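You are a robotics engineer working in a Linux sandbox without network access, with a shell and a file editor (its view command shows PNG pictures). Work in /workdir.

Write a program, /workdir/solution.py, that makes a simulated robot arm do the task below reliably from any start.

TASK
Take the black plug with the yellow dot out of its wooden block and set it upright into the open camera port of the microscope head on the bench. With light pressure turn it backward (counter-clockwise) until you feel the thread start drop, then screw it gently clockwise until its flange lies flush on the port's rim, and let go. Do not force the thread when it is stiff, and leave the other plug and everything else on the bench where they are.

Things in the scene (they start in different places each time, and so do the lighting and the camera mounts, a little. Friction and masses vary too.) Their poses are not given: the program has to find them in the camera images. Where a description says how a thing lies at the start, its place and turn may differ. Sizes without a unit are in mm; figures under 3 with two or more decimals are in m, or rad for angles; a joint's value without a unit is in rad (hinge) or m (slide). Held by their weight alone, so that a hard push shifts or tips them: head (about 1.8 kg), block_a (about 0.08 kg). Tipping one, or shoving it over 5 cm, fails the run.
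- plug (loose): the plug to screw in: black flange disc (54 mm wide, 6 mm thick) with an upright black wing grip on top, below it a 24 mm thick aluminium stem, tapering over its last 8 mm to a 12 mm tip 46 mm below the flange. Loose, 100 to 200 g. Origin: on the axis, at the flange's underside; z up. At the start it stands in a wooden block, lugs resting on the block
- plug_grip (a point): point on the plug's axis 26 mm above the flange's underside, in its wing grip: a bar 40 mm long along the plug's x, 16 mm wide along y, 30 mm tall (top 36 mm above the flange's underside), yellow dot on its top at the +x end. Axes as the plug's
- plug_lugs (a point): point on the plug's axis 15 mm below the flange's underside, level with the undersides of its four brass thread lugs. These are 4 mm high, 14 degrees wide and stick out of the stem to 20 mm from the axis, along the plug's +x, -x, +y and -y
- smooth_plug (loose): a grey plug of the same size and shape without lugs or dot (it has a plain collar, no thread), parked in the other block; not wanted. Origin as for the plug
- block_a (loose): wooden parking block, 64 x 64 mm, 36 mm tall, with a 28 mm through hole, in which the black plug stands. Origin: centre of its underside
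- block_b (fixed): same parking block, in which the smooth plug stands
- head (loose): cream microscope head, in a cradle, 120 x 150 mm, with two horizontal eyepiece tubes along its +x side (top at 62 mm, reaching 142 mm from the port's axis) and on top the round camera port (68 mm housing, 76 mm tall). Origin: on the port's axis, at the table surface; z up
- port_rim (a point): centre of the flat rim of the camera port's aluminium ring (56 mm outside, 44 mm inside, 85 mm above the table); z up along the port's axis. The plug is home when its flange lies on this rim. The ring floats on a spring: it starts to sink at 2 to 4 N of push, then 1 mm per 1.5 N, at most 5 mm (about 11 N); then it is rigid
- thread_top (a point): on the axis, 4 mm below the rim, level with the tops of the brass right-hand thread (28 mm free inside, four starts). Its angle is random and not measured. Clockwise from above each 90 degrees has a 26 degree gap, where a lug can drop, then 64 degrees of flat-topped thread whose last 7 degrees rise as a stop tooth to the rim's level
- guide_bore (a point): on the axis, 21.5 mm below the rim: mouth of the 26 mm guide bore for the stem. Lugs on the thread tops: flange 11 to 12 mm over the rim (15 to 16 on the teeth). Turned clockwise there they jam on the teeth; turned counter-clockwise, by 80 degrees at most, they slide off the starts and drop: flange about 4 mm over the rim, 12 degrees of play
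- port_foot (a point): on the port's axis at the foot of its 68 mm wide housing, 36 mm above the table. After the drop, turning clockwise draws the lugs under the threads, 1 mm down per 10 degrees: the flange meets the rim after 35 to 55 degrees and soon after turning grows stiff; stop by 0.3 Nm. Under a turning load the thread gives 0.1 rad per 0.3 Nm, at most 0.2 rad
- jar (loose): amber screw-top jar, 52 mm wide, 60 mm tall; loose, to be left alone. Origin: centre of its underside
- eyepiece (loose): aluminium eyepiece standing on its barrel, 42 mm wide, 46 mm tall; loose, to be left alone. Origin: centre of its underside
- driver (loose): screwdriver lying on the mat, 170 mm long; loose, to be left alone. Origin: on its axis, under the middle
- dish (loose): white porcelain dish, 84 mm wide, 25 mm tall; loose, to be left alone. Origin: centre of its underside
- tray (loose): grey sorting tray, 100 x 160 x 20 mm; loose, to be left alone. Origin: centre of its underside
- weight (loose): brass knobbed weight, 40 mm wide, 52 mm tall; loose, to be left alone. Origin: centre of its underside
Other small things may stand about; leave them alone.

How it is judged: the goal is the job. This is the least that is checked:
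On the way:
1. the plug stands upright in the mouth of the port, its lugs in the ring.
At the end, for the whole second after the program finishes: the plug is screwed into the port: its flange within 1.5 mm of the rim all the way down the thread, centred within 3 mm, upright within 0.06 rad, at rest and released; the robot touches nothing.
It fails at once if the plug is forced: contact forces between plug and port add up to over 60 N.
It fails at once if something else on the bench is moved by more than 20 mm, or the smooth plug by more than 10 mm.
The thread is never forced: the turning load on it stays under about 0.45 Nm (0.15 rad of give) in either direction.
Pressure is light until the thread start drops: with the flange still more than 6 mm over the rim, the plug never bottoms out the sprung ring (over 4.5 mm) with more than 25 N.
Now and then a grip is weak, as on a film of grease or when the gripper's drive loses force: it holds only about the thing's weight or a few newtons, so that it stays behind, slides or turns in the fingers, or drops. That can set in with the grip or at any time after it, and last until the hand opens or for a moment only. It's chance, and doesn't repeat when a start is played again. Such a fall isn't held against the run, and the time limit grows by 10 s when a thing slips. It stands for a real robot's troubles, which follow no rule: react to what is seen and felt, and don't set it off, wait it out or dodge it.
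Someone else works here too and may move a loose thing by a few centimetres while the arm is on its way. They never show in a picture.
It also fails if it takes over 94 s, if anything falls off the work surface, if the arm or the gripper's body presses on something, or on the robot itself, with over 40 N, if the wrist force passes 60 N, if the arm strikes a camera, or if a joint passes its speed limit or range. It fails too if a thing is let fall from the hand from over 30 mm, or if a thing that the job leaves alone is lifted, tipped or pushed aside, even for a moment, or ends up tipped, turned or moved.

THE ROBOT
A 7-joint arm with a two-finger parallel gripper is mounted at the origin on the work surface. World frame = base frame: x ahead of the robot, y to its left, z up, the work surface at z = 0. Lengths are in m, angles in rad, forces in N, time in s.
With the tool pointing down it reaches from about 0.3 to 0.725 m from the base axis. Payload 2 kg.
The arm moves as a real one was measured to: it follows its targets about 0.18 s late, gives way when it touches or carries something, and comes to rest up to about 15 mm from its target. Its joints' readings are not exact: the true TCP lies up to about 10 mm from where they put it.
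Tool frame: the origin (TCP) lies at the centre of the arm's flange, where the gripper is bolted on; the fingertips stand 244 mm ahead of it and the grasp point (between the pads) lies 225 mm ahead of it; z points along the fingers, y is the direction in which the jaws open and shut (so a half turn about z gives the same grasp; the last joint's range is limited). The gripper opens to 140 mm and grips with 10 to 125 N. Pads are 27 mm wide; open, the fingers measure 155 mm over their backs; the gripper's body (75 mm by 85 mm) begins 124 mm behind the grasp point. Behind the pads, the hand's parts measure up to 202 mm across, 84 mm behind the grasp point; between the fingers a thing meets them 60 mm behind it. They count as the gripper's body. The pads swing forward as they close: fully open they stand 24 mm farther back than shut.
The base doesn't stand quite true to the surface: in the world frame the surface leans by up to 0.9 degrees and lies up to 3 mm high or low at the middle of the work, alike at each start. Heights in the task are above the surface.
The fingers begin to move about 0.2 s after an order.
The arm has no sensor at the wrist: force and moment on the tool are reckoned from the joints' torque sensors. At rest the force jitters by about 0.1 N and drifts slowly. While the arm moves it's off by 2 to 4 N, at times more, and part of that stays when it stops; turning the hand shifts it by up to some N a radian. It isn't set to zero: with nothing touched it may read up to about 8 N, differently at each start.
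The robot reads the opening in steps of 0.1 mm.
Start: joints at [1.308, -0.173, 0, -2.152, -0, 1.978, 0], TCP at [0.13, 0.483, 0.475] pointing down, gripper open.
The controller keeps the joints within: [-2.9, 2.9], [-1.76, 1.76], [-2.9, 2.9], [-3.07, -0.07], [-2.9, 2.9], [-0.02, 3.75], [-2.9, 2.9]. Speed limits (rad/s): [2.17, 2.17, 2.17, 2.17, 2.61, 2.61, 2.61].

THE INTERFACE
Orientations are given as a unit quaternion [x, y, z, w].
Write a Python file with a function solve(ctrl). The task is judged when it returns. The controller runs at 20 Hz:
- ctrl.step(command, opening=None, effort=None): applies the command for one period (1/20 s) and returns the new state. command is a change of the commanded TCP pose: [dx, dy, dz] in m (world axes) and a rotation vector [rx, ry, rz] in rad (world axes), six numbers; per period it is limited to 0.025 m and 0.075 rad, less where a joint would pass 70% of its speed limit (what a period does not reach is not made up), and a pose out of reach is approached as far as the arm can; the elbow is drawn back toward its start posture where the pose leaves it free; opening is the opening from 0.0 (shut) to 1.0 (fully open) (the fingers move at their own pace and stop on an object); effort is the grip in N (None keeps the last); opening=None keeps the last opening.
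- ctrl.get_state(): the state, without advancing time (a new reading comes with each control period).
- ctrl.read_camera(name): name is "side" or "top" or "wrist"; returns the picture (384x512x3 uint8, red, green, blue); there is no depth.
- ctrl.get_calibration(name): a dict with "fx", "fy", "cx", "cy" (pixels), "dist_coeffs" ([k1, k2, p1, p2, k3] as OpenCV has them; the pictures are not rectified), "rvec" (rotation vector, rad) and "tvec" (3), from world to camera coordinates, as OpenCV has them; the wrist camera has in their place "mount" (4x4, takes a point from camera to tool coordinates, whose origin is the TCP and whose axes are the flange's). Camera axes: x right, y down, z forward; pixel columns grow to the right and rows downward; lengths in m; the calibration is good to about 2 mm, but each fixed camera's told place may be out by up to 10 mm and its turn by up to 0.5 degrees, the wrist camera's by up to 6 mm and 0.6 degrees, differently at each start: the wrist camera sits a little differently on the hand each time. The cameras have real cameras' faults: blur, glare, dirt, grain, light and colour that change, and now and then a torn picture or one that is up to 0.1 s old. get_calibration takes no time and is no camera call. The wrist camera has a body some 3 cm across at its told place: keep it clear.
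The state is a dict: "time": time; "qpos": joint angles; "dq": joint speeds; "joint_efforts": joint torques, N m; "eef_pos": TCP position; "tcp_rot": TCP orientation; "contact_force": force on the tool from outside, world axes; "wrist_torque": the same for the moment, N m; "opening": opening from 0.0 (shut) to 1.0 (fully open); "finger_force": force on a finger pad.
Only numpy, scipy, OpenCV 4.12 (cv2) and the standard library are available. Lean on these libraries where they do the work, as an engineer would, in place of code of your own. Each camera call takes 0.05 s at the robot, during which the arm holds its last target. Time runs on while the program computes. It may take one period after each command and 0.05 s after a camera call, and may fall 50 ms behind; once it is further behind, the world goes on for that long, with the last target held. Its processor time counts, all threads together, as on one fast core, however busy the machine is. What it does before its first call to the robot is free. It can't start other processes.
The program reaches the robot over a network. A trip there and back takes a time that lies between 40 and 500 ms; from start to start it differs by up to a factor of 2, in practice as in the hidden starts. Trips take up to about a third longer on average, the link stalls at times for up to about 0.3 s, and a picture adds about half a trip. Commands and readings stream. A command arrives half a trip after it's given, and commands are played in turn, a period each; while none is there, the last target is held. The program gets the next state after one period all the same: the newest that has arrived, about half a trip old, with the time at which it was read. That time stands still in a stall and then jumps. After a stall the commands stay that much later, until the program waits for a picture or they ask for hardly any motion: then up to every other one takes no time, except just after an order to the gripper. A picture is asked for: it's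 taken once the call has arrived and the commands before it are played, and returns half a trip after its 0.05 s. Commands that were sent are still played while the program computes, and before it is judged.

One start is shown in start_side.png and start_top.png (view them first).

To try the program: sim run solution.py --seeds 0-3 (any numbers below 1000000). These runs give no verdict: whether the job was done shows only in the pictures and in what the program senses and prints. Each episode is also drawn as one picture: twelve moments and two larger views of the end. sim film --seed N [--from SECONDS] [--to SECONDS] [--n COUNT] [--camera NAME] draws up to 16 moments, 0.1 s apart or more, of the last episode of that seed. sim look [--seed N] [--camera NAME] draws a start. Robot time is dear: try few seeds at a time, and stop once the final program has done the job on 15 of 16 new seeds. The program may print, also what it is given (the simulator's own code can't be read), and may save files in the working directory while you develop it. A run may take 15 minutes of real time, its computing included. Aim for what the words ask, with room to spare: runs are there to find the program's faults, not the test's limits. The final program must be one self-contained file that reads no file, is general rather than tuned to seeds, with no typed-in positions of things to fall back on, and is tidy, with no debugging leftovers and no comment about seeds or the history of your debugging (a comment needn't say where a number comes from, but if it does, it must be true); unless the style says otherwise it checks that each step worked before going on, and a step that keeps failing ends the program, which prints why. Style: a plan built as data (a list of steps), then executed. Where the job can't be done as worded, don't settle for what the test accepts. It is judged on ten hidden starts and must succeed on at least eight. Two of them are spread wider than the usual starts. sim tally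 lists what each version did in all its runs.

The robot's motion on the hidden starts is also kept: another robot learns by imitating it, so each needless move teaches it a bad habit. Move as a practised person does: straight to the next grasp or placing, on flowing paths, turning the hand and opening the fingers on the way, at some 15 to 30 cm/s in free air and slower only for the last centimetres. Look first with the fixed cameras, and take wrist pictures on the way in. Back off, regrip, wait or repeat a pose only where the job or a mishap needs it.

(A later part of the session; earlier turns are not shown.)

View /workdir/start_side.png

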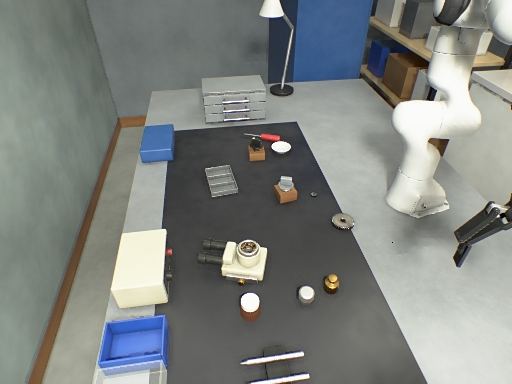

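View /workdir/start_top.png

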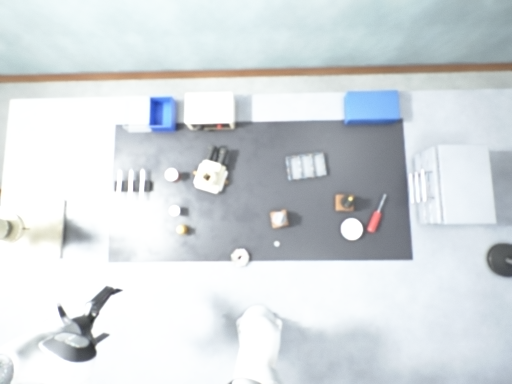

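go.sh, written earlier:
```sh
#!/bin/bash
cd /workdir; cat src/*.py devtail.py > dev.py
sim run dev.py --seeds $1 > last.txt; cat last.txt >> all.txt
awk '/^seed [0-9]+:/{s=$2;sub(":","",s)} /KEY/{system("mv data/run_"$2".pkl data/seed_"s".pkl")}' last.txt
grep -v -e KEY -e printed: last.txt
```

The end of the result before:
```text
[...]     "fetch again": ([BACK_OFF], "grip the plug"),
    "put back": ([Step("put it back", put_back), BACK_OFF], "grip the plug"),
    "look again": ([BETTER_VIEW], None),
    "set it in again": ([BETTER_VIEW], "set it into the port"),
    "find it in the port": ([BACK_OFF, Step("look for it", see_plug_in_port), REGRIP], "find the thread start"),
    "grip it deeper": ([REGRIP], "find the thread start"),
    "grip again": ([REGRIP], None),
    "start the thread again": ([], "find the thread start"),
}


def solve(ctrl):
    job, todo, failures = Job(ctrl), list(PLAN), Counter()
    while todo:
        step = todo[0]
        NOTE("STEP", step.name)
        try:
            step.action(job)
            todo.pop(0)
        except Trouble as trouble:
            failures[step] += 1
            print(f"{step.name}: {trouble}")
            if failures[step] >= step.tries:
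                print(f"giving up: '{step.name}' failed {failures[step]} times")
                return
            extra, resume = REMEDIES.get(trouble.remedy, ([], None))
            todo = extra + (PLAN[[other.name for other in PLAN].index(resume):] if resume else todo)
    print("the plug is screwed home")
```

```bash
cd /workdir; cat turnplot.py; cat ed.py; cat > chk.py <<'E'
import pickle,numpy as np,sys
for s in range(7,15):
    L=pickle.load(open(f'data/seed_{s}.pkl','rb'))
    n=L['notes']
    i0=[x[0] for x in n if x[2]=='STEP' and x[3].startswith('find the thread')][0]
    i1=[x[0] for x in n if x[2]=='event'][0]
    g=-np.array([l[6] for l in L['log'][i0:i1]])
    r=[g[k]-g[max(k-9,0):k+1].min() for k in range(12,len(g))]
    print(s,len(g),'max',g.max().round(3),'rise',np.round(max(r),3) if r else None, np.round(g[::4],2))
E
python3 chk.py
```

```text
from show import *
def wr(s):
    r=Rotation.from_quat(s["tcp_rot"]).inv();return np.r_[r.apply(s["contact_force"]),r.apply(s["wrist_torque"])]
def ft(S,i,z):
    W=np.array([wr(s) for s in S]);f,m=np.hsplit(W[:i]-W[:i].mean(0),2)
    lev=np.linalg.lstsq(np.cross(np.eye(3),f[:,None]).transpose(0,2,1).reshape(-1,3),m.ravel(),rcond=None)[0]
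    st=np.vstack([np.eye(3),np.cross(lev,np.eye(3)).T]);E=4*st@st.T+np.diag(np.r_[[.1]*3,.03,.03,.015]**2);A=np.eye(6);A[3:,:3]=np.cross([0,0,.274],np.eye(3)).T
    Pr=np.diag(np.array([1.5,1.5,3,.06,.06,.5])**2);return (W-W[z].mean(0))@(Pr@A.T@np.linalg.inv(A@Pr@A.T+E)).T,lev
if __name__=='__main__':
  rows=[]
  for sd in sys.argv[1:]:
    L=load(sd);S=[l[3] for l in L['log']];t=np.array([s['time'] for s in S]);P=np.array([hand_pose(s) for s in S])
    n={};[n.setdefault(x[3],x[0]) for x in L['notes'] if x[2]=='STEP']
    if 'find the thread start' not in n: continue
    i=n['grip the plug'];j=n['find the thread start'];k=n['set it into the port']
    ld,lv=ft(S,i,slice(k+8,k+22));lev=(P[:,2]-L['job']['held_height']-L['job']['port'][2])*1e3;m=slice(j-15,-12);tw=np.array([l[6] for l in L['log']])
    plot([(f'{sd} level, yaw/5, Fz',t[m],np.c_[np.clip(lev,-5,17),np.degrees(P[:,3]-P[j,3])/5,-ld[:,2]][m]),('twist, FT, dt lever=%.2f'%np.hypot(*lv[:2]),t[m],np.c_[np.roll(tw,-1),-ld[:,5],np.diff(t,prepend=0)-.05][m])],'p.png',H=150,W=900);rows.append(cv2.imread('p.png'))
  cv2.imwrite('p.png',mont(rows,2))
class Ed:
    def __init__(s,f): s.f=f; s.s=open(f).read()
    def __enter__(s): return s
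    def __call__(s,a,b):
        assert a in s.s,a
        s.s=s.s.replace(a,b)
    def between(s,a,b,new):
        i=s.s.index(a); j=s.s.index(b,i) if b else len(s.s); s.s=s.s[:i]+new+s.s[j:]
    def __exit__(s,t,*a):
        if t is None: open(s.f,'w').write(s.s)
7 41 max 0.233 rise 0.156 [-0.   -0.    0.06  0.09  0.09  0.09  0.06  0.15  0.21  0.21  0.23]
8 9 max 0.045 rise None [-0.   -0.02  0.04]
9 95 max 0.136 rise 0.137 [-0.   -0.02  0.08  0.12  0.14  0.08  0.08  0.06  0.07  0.09  0.1   0.08
  0.08  0.09  0.1   0.07  0.09  0.07  0.09  0.08  0.08  0.08  0.08  0.03]
10 93 max 0.138 rise 0.161 [-0.   -0.02  0.09  0.14  0.13  0.14  0.12  0.    0.08  0.09  0.1   0.08
  0.09  0.08  0.08  0.08  0.11  0.09  0.1   0.09  0.11  0.1   0.08  0.03]
11 70 max 0.12 rise 0.132 [-0.   -0.03  0.06  0.05  0.11  0.08  0.11  0.08  0.1   0.09  0.11  0.09
  0.1   0.11  0.12  0.1   0.1   0.07]
12 11 max 0.12 rise None [-0.    0.02  0.07]
13 13 max 0.058 rise 0.017 [-0.   -0.01  0.06  0.  ]
14 100 max 0.201 rise 0.117 [-0.    0.03  0.07  0.12  0.1   0.17  0.2   0.19  0.12  0.14  0.15  0.15
  0.16  0.16  0.16  0.17  0.17  0.15  0.2   0.18  0.17  0.18  0.17  0.17
  0.16]
```

```bash
cd /workdir; cp -r src src_bak_ctx; cat > e.py <<'E'
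from ed import Ed
with Ed('src/3_job.py') as r:
    r("""DROPPED_LEVEL = 0.0058                    # flange over the rim: below this the lugs have dropped
ENTERING_LEVEL = 0.0087                   # below this they have left the thread tops
TWIST_LIMIT = 0.24                        # Nm
""","""SEATED_LEVEL = 0.019                      # flange over the rim: below this the lugs are in the ring,
ENTERING_LEVEL = 0.0087                   # below this they have left the thread tops,
DROPPED_LEVEL = 0.0063                    # below this they have dropped,
HOME_LEVEL = 0.0034                       # and below this the thread has drawn the plug down
TWIST_LIMIT = 0.265                       # Nm
""")
    r("job.level() < 0.019","job.level() < SEATED_LEVEL")
    r("job.level() < 0.003)","job.level() < HOME_LEVEL)")
    r("        rate = speed()\n","        rate = speed() * min(1, 4 / job.gauge.age)            # on a late link more turn is under way\n")
    r("for more in (0, 1.5):","for more in (0, 1.0, 2.0):")
with Ed('devtail.py') as r:
    r("_J[0].gauge.load if _J[0].gauge else 0)","_J[0].gauge.load if _J[0].gauge else 0,_J[0].gauge.age if _J[0].gauge else 0)")
E
python3 e.py; ./go.sh 12,15,16,17 | grep -v -e STEP -e peaks -e "'x'" -e survey -e drawn
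python3 - <<'E'
import pickle,numpy as np
for s in (12,15,16,17):
    L=pickle.load(open(f'/workdir/data/seed_{s}.pkl','rb'))
    a=np.array([l[7] for l in L['log']]); a=a[a>0]; print(s,np.round(a[::10],1))
E
```

```text
seed 12: ran (21.36 s, 0.05 s of it while the program computed)
    7.05 touch [ 0.6231 -0.0408  2.1407 -3.9511]
    7.75 grip [ 1.3679 -0.785   3.1565 -4.0523] -0.0004 0.0137 60.2269
    13.39 seated [-0.0777  0.8425  0.6877 -1.8806] 0.0047
    13.94 event 3.6206 0.004 0.1435 0.0
    14.69 pressed 0.0041 -0.0074
    18.43 rest 51.8514 0.2116 0.338
    18.43 tight 51.8514 0.0017
    19.84 dot 0.8726 4.0474
    the plug is screwed home
seed 15: ran (60.03 s, 0.05 s of it while the program computed)
    grip the plug: the black plug does not stand here in its block
    9.27 touch [ 1.3204  0.7497  1.8649 -3.7971]
    10.02 grip [ 2.5878  1.2018  3.1982 -3.0834] -0.0028 0.0137 60.6666
    15.38 seated [-0.8701  0.6849 11.6606 -3.7232] 0.0157
    21.82 event 118.867 0.0131 0.1191 0.0
    22.33 pressed 0.0131 -0.0523
    find the thread start: no thread start is felt
    26.70 seated [ 0.0219 -0.6668 11.7751 -3.1764] 0.0158
    31.45 event 198.9811 0.0144 0.2679 0.0
    33.10 pressed 0.012 -0.0665
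    34.05 event 199.0131 0.0141 0.2655 0.0
    35.60 pressed 0.0112 -0.0482
    36.60 event 200.0145 0.013 0.286 0.0
    38.05 pressed 0.0104 -0.0374
    find the thread start: the lugs do not drop
    38.50 touch [-2.4444  2.309   6.2491 -5.0229]
    39.25 grip [-1.906   0.3435  9.1245 -5.9262] -0.0018 0.0137 60.2208
    40.30 event 201.4019 0.0138 0.2659 0.0
    41.80 pressed 0.0117 -0.065
    42.55 event 197.082 0.0119 0.2747 0.0
    44.75 pressed 0.0116 -0.0084
    45.85 event 198.6881 0.0123 0.2867 0.0
    47.89 pressed 0.0107 -0.0318
    find the thread start: the lugs do not drop
    48.35 touch [-1.933   0.2154  8.0295 -2.4593]
    49.15 grip [-2.4323  0.4531  9.3244 -2.9986] -0.0024 0.0137 60.3775
    50.30 event 200.9729 0.0155 0.2748 0.0
    52.40 pressed 0.0141 -0.0806
    53.45 event 201.7659 0.0148 0.2665 0.0
    55.55 pressed 0.0133 -0.0728
    56.50 event 200.9359 0.0147 0.2778 0.0
    58.60 pressed 0.0126 -0.0574
    find the thread start: the lugs do not drop
    giving up: 'find the thread start' failed 4 times
seed 16: ran (26.17 s, 0.06 s of it while the program computed)
    7.38 touch [ 0.7572 -0.1615  2.6584 -3.17  ]
    8.13 grip [ 1.7214  0.2427  3.8177 -2.646 ] -0.0008 0.0138 60.0093
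    13.49 seated [-0.0927  0.3098  9.7889 -1.4092] 0.0138
    18.64 event 34.2893 0.0074 0.034 1.0
    19.14 pressed 0.0044 -0.0416
    23.29 rest 55.1095 0.1976 0.2358
    23.29 tight 55.1095 0.0014
    24.69 dot 0.5529 10.7001
    the plug is screwed home
seed 17: ran (22.57 s, 0.06 s of it while the program computed)
    7.09 touch [ 0.9611 -0.7352  1.957  -4.7954]
    7.79 grip [ 2.0159 -0.5049  3.0741 -5.8344] -0.0017 0.0138 59.8824
    12.72 seated [ 0.2008  0.1021  9.4007 -3.8033] 0.0134
    13.43 event 8.7365 0.01 0.2672 0.0
    14.57 pressed 0.0039 0.0373
    19.47 rest 51.1737 0.188 0.2168
    19.47 tight 51.1737 0.0014
    20.98 dot 0.9833 0.9665
    the plug is screwed home
4 run
12 [3.  3.3 3.3 3.4 3.4 3.4 3.5 3.4 3.5 3.4 3.4 3.4 3.4]
15 [3.  2.7 2.7 2.7 2.7 2.7 2.7 2.7 2.7 2.7 2.7 2.7 2.7 2.9 2.9 2.9 2.9 2.9
 2.9 2.9 2.9 2.9 2.9 2.7 2.7 2.7 2.7 2.7 2.7 2.7 2.7 2.9 2.7 2.7 2.7 2.7
 2.7 2.7 2.7 2.7 2.7 2.7 2.7 2.7 2.7 2.7 2.7 2.7 2.7 2.7 2.7 2.7 2.7 3.7
 3.7 3.7 3.7 3.7 3.7 3.7 3.7 3.7 3.7 3.7 3.7 3.7 3.7 3.7 3.7 3.7 3.7 3.7
 3.7 3.7 3.7 3.7 3.7 3.7 3.7 3.7 3.7 3.7 3.7 3.7 3.7 3.7 3.7]
16 [3.  2.7 2.7 2.7 2.7 2.7 2.7 2.7 2.7 2.7 2.7 2.7 2.7 2.7 2.7 2.7 2.7 2.7
 2.7 2.7 2.7 2.7 2.7]
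17 [3.  2.4 2.4 2.4 2.4 2.4 4.7 4.7 4.7 4.7 4.7 4.7 4.7 4.7 4.7 4.7 4.7]
```

```bash
cd /workdir; grep -A25 "seed 15" last.txt; python3 show.py v 15; ls pics | tail -8
```

View /workdir/m.png

```text
seed 15: ran (60.03 s, 0.05 s of it while the program computed)
  peaks (forces smoothed over 0.04 s; joint_speed as a share of its limit): {'wrist_N': 9.84, 'joint_speed': 0.51}
  printed:
    KEY 22408
    0.00 STEP survey the bench
    0.02 survey [ 0.432  -0.012   0.051  -0.2606] [0.628 0.224 0.085]
    0.02 STEP calibrate the wrist camera
        {'x': [0.0005, -0.0054, 0.0054, 0.0, 0.0001, -0.0006], 'on': 1.0}
    0.59 STEP approach the plug
        {'x': [0.4415, -0.0189, 0.0255, -0.4507], 'dot': 0.3493, 'on': 0.55}
    4.52 STEP grip the plug
        {'x': [0.4404, -0.0163, 0.0261, 2.8833], 'dot': 0.2049, 'on': 0.7167}
        {'x': [0.4404, -0.0167, 0.0261, -0.3846], 'dot': 0.2344, 'on': 0.8333}
    grip the plug: the black plug does not stand here in its block
    4.52 STEP back off
    7.29 STEP grip the plug
        {'x': [0.6348, -0.1538, 0.0268, -2.5847], 'dot': 0.2291, 'on': 0.4833}
        {'x': [0.6343, -0.1534, 0.0271, -2.5582], 'dot': 0.2833, 'on': 0.5667}
    9.27 touch [ 1.3204  0.7497  1.8649 -3.7971]
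    10.02 grip [ 2.5878  1.2018  3.1982 -3.0834] -0.0028 0.0137 60.6666
    10.02 STEP carry it to the port
    12.97 STEP set it into the port
        {'x': [0.6345, 0.2272, 0.0225], 'score': [0.1093, 0.0137], 'on': 0.6833}
    15.38 seated [-0.8701  0.6849 11.6606 -3.7232] 0.0157
    15.38 STEP find the thread start
    21.82 event 118.867 0.0131 0.1191 0.0
--
seed 15 drawn, picture: /workdir/pics/film_47_15.png
seed 16 drawn, picture: /workdir/pics/film_47_16.png
seed 17 drawn, picture: /workdir/pics/film_47_17.png
4 run
film_43_8.png
film_43_9.png
film_47_12.png
film_47_15.png
film_47_16.png
film_47_17.png
look_1.png
look_2.png
```

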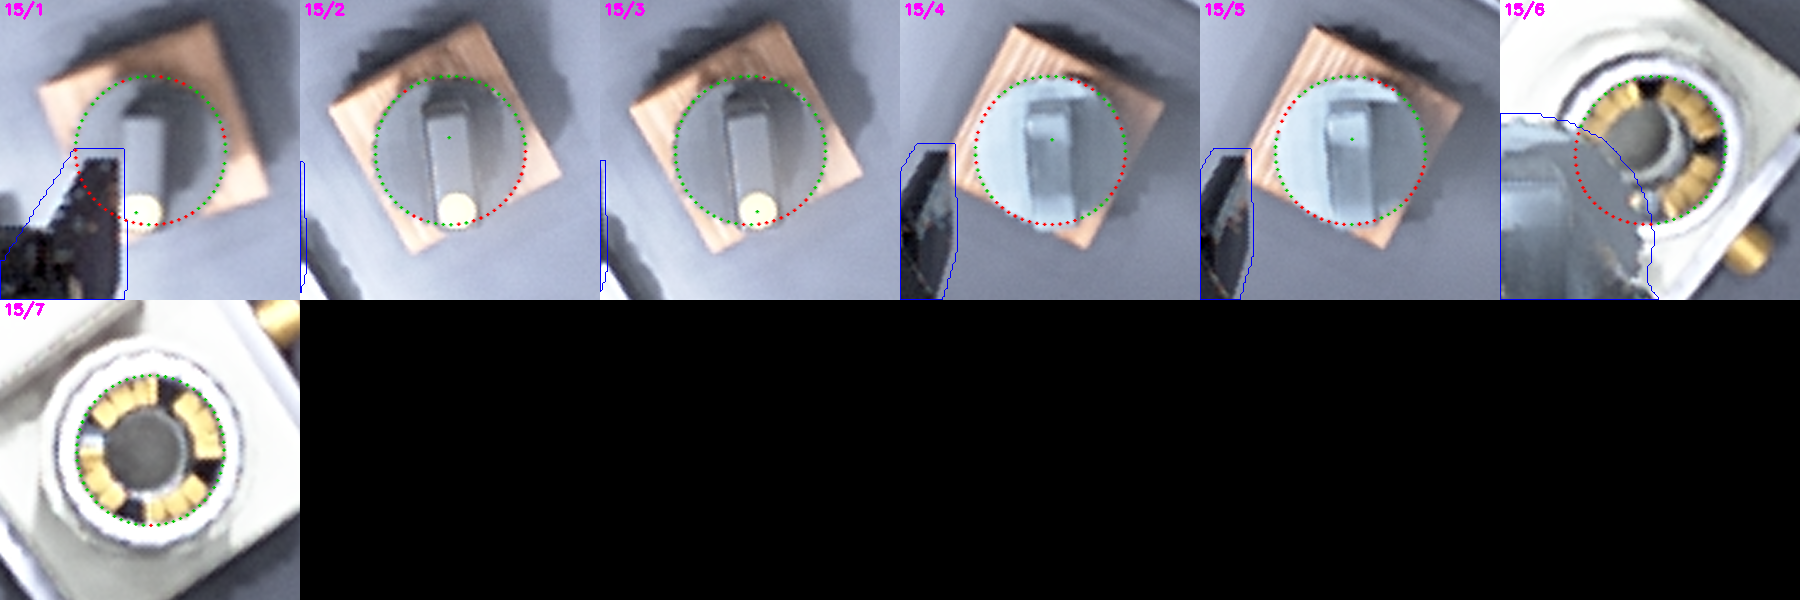

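```bash
cd /workdir; cat show.py | head -40; ls data | head -80; cat > dots.py <<'E'
from show import *
import glob
out=[];ims=[]
for f in sorted(glob.glob('data/*.pkl')):
    if 'looks' in f: continue
    L=pickle.load(open(f,'rb'))
    if not isinstance(L,dict) or 'dbg' not in L: continue
    for d in L['dbg']:
        if len(d)==6 and 'dot' in d[5]: out.append((f,d[0],d[1],d[2],d[5]['x'],L['cal']['wrist'],L['job'].get('other_plug')))
print(len(out), sorted(set(o[0] for o in out)))
pickle.dump(out,open('dots.pk','wb'))
E
python3 dots.py
```

```text
import sys,pickle,numpy as np,cv2
from mont import mont;from plot import plot
def NOTE(*a):pass
for f in('0_head','1_arm','2_vision'): exec(open(f'src/{f}.py').read())
def load(s): return pickle.load(open(f'data/seed_{s}.pkl','rb'))
def crop(im,hid,uv,on,lab,S=300):
    c=(uv.min(0)+uv.max(0))/2;h=max((uv.max(0)-uv.min(0)).max()*1.0,20);k=S/2/h
    M=np.array([[k,0,S/2-k*c[0]],[0,k,S/2-k*c[1]]]);im=cv2.warpAffine(im[...,::-1],M,(S,S),flags=cv2.INTER_CUBIC)
    cv2.drawContours(im,cv2.findContours(cv2.warpAffine(hid,M,(S,S)),0,1)[0],-1,(255,0,0),1)
    for p,o in zip(uv,on): cv2.circle(im,tuple(((M[:,:2]@p+M[:,2])*8).astype(int)),9,(0,200,0) if o else (0,0,255),-1,cv2.LINE_AA,3)
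    cv2.putText(im,lab,(3,14),0,.5,(255,0,255),2);return im
if __name__=='__main__':
  if sys.argv[1]=='v':
    rows=[[crop(d[0],d[1],d[3],d[4],f'{s}/{i}') for i,d in enumerate(load(s)['dbg'])][1:] for s in sys.argv[2:]]
    n=min(max(map(len,rows)),6);cv2.imwrite('m.png',np.vstack([mont(r,n) for r in rows if r]))
  elif sys.argv[1]=='w':
    cv2.imwrite('m.png',mont([p[3][...,::-1] for s in sys.argv[2:] for p in load(s)['pics'] if p[1]=='wrist'][1:],3))
  else:
    L=load(sys.argv[2]);S=[l[3] for l in L['log']];t=np.array([s['time'] for s in S]);ref=np.array([l[0] for l in L['log']]);P=np.array([hand_pose(s) for s in S])
    xl=tuple(map(float,sys.argv[3:5])) or None;J=L['job'];lev=(P[:,2]-.025-J['port'][2])*1e3
    v=np.linalg.norm(np.gradient(P[:,:3],axis=0),axis=1)/np.maximum(np.gradient(t),.02)
    plot([('speed',t,v),('pose-ref mm',t,np.clip((P-ref)[:,:3]*1e3,-12,12)),('z',t,P[:,2]),('level',t,np.clip(lev,-5,22)),('yaw',t,np.degrees(np.c_[P[:,3],ref[:,3]])),('F',t,[s['contact_force'] for s in S]),('twist',t,[l[6] for l in L['log']]),('gap, ff/5',t,np.c_[[min(s['opening']*140,25) for s in S],[s['finger_force']/5 for s in S]])],'p.png',H=170,xl=xl)
looks.pkl
p1.pkl
s2_20475.pkl
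s2_32712.pkl
s2_34850.pkl
s2_46610.pkl
s2_77522.pkl
s2_8078.pkl
s2_87179.pkl
s2_95784.pkl
seed_0.pkl
seed_10.pkl
seed_11.pkl
seed_12.pkl
seed_13.pkl
seed_14.pkl
seed_15.pkl
seed_16.pkl
seed_17.pkl
seed_4.pkl
seed_5.pkl
seed_6.pkl
seed_7.pkl
seed_8.pkl
seed_9.pkl
start_57459.pkl
34 ['data/seed_0.pkl', 'data/seed_10.pkl', 'data/seed_11.pkl', 'data/seed_12.pkl', 'data/seed_13.pkl', 'data/seed_14.pkl', 'data/seed_15.pkl', 'data/seed_16.pkl', 'data/seed_17.pkl', 'data/seed_4.pkl', 'data/seed_5.pkl', 'data/seed_6.pkl', 'data/seed_7.pkl', 'data/seed_8.pkl', 'data/seed_9.pkl']
```

```bash
cd /workdir; cat > dots2.py <<'E'
from show import *
out=pickle.load(open('dots.pk','rb'));ims=[]
for f,im,hid,pose,x,cal,other in out:
    v=View(im,cal,pose)
    for k,c in enumerate(([x[0],x[1],.051],other)):
        if c is None: continue
        c=np.array(c[:3]);uv=v.project(c+[0,0,.036])[0]
        if not(10<uv[0]<502 and 10<uv[1]<374):continue
        p=Plan2D(c,.04,.0005);d=p.draw(v,im,.087)[...,::-1].copy();cv2.putText(d,f[10:-4]+'/'+str(k),(2,12),0,.45,(255,0,255),1);ims.append(d)
cv2.imwrite('m.png',mont(ims,10))
E
python3 dots2.py; sim look --help
```

View /workdir/m.png

```text
usage: sim look [-h] [--seed SEED] [--camera CAMERA]

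options:
  -h, --help       show this help message and exit
  --seed SEED
  --camera CAMERA
```

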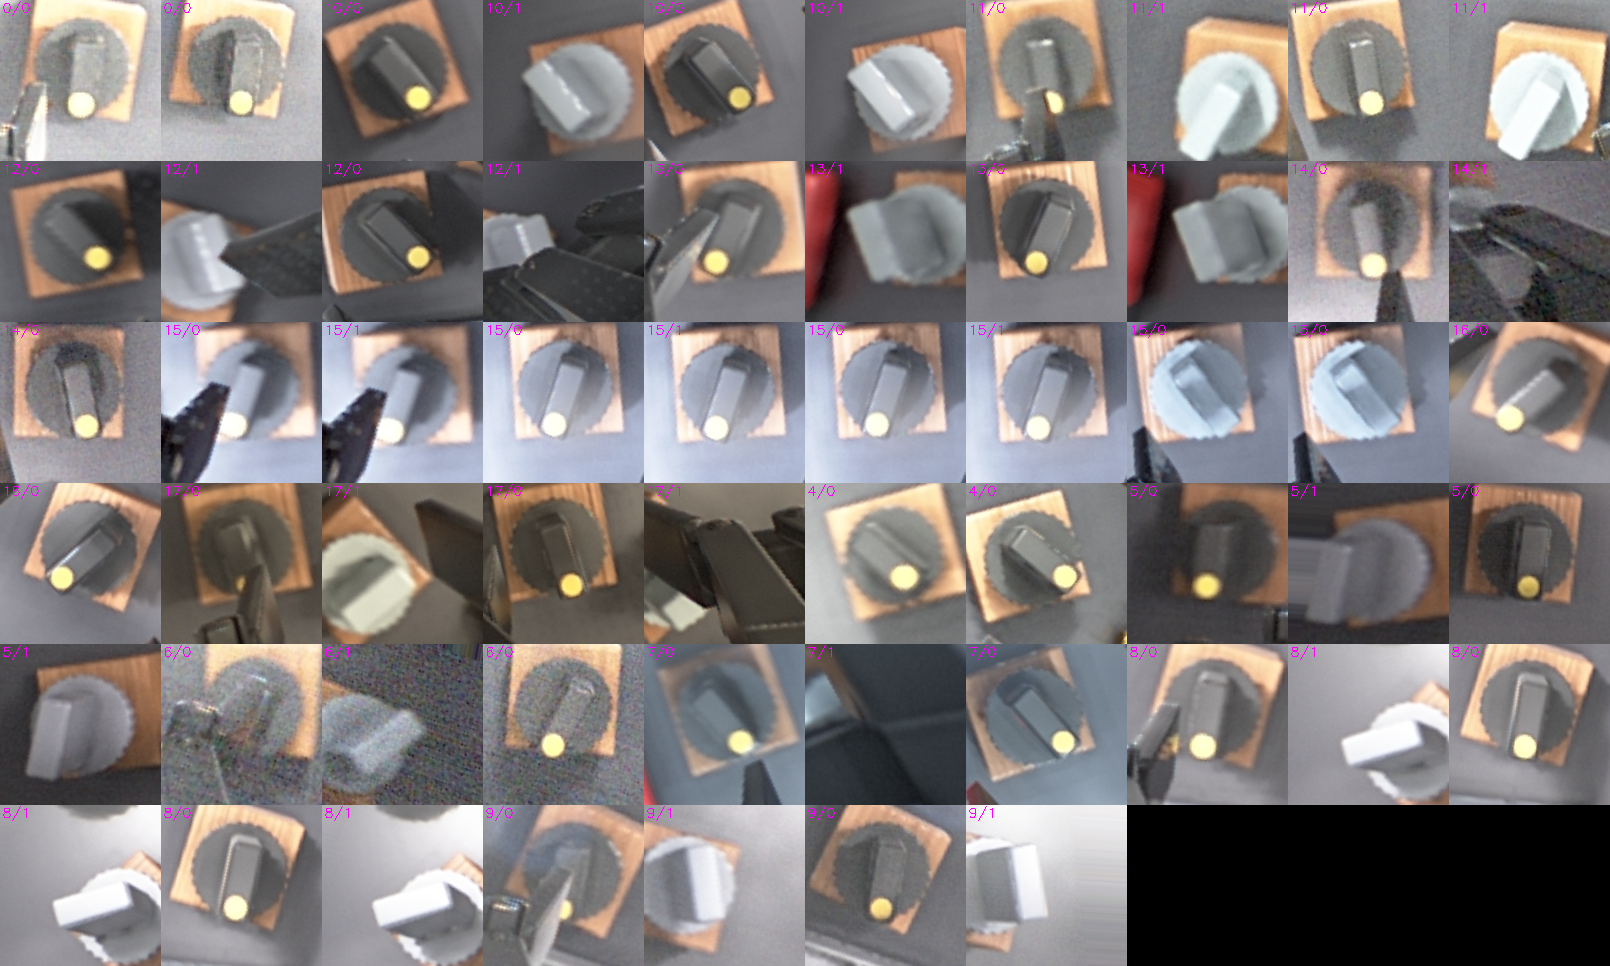

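```bash
cd /workdir; cat > dots3.py <<'E'
from show import *
out=pickle.load(open('dots.pk','rb'));ims=[]
def new(view, centre):
    patch = Plan2D(centre, 0.03, 0.001)
    r, g, b = (patch.draw(view, layer, centre[2] + WING_TOP) for layer in view.colours)
    yellow = (g - b - 0.7*abs(r - g)) / (g + 40)
    disc = patch.ring(yellow, 0, DOT_RADIUS-0.001)
    spot = np.minimum(disc - patch.ring(yellow, DOT_RADIUS + 0.001, DOT_RADIUS + 0.003), disc - disc[::-1, ::-1])
    spot[abs(patch.radii() - DOT_OFFSET) > 0.006] = 0
    spot = cv2.resize(spot, (241, 241), interpolation=cv2.INTER_CUBIC)
    cell = np.array(np.unravel_index(spot.argmax(), spot.shape)) - 120
    return spot.max(), np.arctan2(cell[1], cell[0])
def DBG(*a,**k): global last; last=k
for f,im,hid,pose,x,cal,other in out:
    v=View(im,cal,pose);v.hidden=hid
    c=np.r_[x[:2],.051];a=find_dot(v,c);b=new(v,c)
    s='%8s own %.2f new %.3f dyaw %5.1f'%(f[10:-4],a[0],b[0],np.degrees(wrap(a[1]-b[1])))
    if other is not None and np.linalg.norm(other[:2]-c[:2])>.04:
        uv=v.project(other[:3]+[0,0,.036])[0]
        if (10<uv[0]<502 and 10<uv[1]<374):
            w=[(find_dot(v,other[:3]+[i,j,0])[0],new(v,other[:3]+[i,j,0])[0]) for i in(-.01,0,.01) for j in(-.01,0,.01)]
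            s+='   other %.2f %.3f'%tuple(np.max(w,0))
    print(s)
print('final pictures')
for sd in range(7,18):
    L=load(sd);p=L['pics'][-1];J=L['job'];st=p[2]
    v=View(p[3],L['cal']['wrist'],rigid(hand_turn(st).as_rotvec(),st['eef_pos'])@J['mount']);print(sd,np.round(find_dot(v,J['port']),2),np.round(new(v,J['port']),2))
E
python3 dots3.py
```

```text
       0 own 0.35 new 0.060 dyaw  23.0
       0 own 0.57 new 0.158 dyaw   0.9
      10 own 0.89 new 0.270 dyaw   0.8   other 0.28 0.022
      10 own 0.91 new 0.286 dyaw  -1.0   other 0.30 0.019
      11 own 0.58 new 0.134 dyaw   0.0   other 0.26 0.075
      11 own 0.68 new 0.118 dyaw  -3.0   other 0.30 0.091
      12 own 1.03 new 0.290 dyaw   1.7   other 0.47 0.024
      12 own 1.09 new 0.301 dyaw   0.0   other 0.35 0.025
      13 own 0.73 new 0.257 dyaw   2.0   other 0.63 0.129
      13 own 0.87 new 0.283 dyaw   0.6   other 0.68 0.135
      14 own 0.51 new 0.107 dyaw  -1.0   other 0.27 0.087
      14 own 0.66 new 0.191 dyaw  -2.3
      15 own 0.35 new 0.037 dyaw   0.0
      15 own 0.20 new 0.017 dyaw -171.0
      15 own 0.23 new 0.031 dyaw  -3.6
      15 own 0.23 new 0.040 dyaw 148.1
      15 own 0.28 new 0.037 dyaw 149.6
      16 own 0.41 new 0.111 dyaw  -4.1
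      16 own 0.79 new 0.260 dyaw  -1.0
      17 own 0.23 new 0.059 dyaw  -2.5   other 0.27 0.028
      17 own 1.01 new 0.301 dyaw  -0.7   other 0.51 0.020
       4 own 0.59 new 0.131 dyaw   0.7
       4 own 0.69 new 0.204 dyaw  -2.3
       5 own 0.95 new 0.249 dyaw   0.0   other 0.31 0.036
       5 own 0.96 new 0.281 dyaw  -1.3   other 0.35 0.042
       6 own 0.17 new 0.047 dyaw 127.1   other 0.27 0.059
       6 own 0.78 new 0.207 dyaw  -1.5
       7 own 0.62 new 0.195 dyaw   0.9   other 0.12 0.013
       7 own 0.67 new 0.204 dyaw  -0.8
       8 own 0.52 new 0.091 dyaw   3.2   other 0.26 0.026
       8 own 0.68 new 0.139 dyaw   0.7   other 0.30 0.031
       8 own 0.61 new 0.100 dyaw  -0.3   other 0.28 0.042
       9 own 0.44 new 0.133 dyaw  -9.3   other 0.23 0.024
       9 own 0.83 new 0.245 dyaw  -2.4   other 0.18 0.015
final pictures
7 [0.56 0.82] [0.21 0.86]
8 [ 0.65 -1.07] [ 0.26 -1.04]
9 [0.72 0.41] [0.26 0.42]
10 [0.88 1.11] [0.32 1.1 ]
11 [0.89 0.3 ] [0.27 0.3 ]
12 [ 0.87 -0.89] [ 0.29 -0.85]
13 [ 0.7  -1.19] [ 0.2  -1.17]
14 [0.63 0.44] [0.22 0.47]
15 [0.45 1.04] [ 0.16 -1.69]
16 [ 0.56 -0.14] [ 0.16 -0.13]
17 [ 0.98 -0.96] [ 0.3  -0.96]
```

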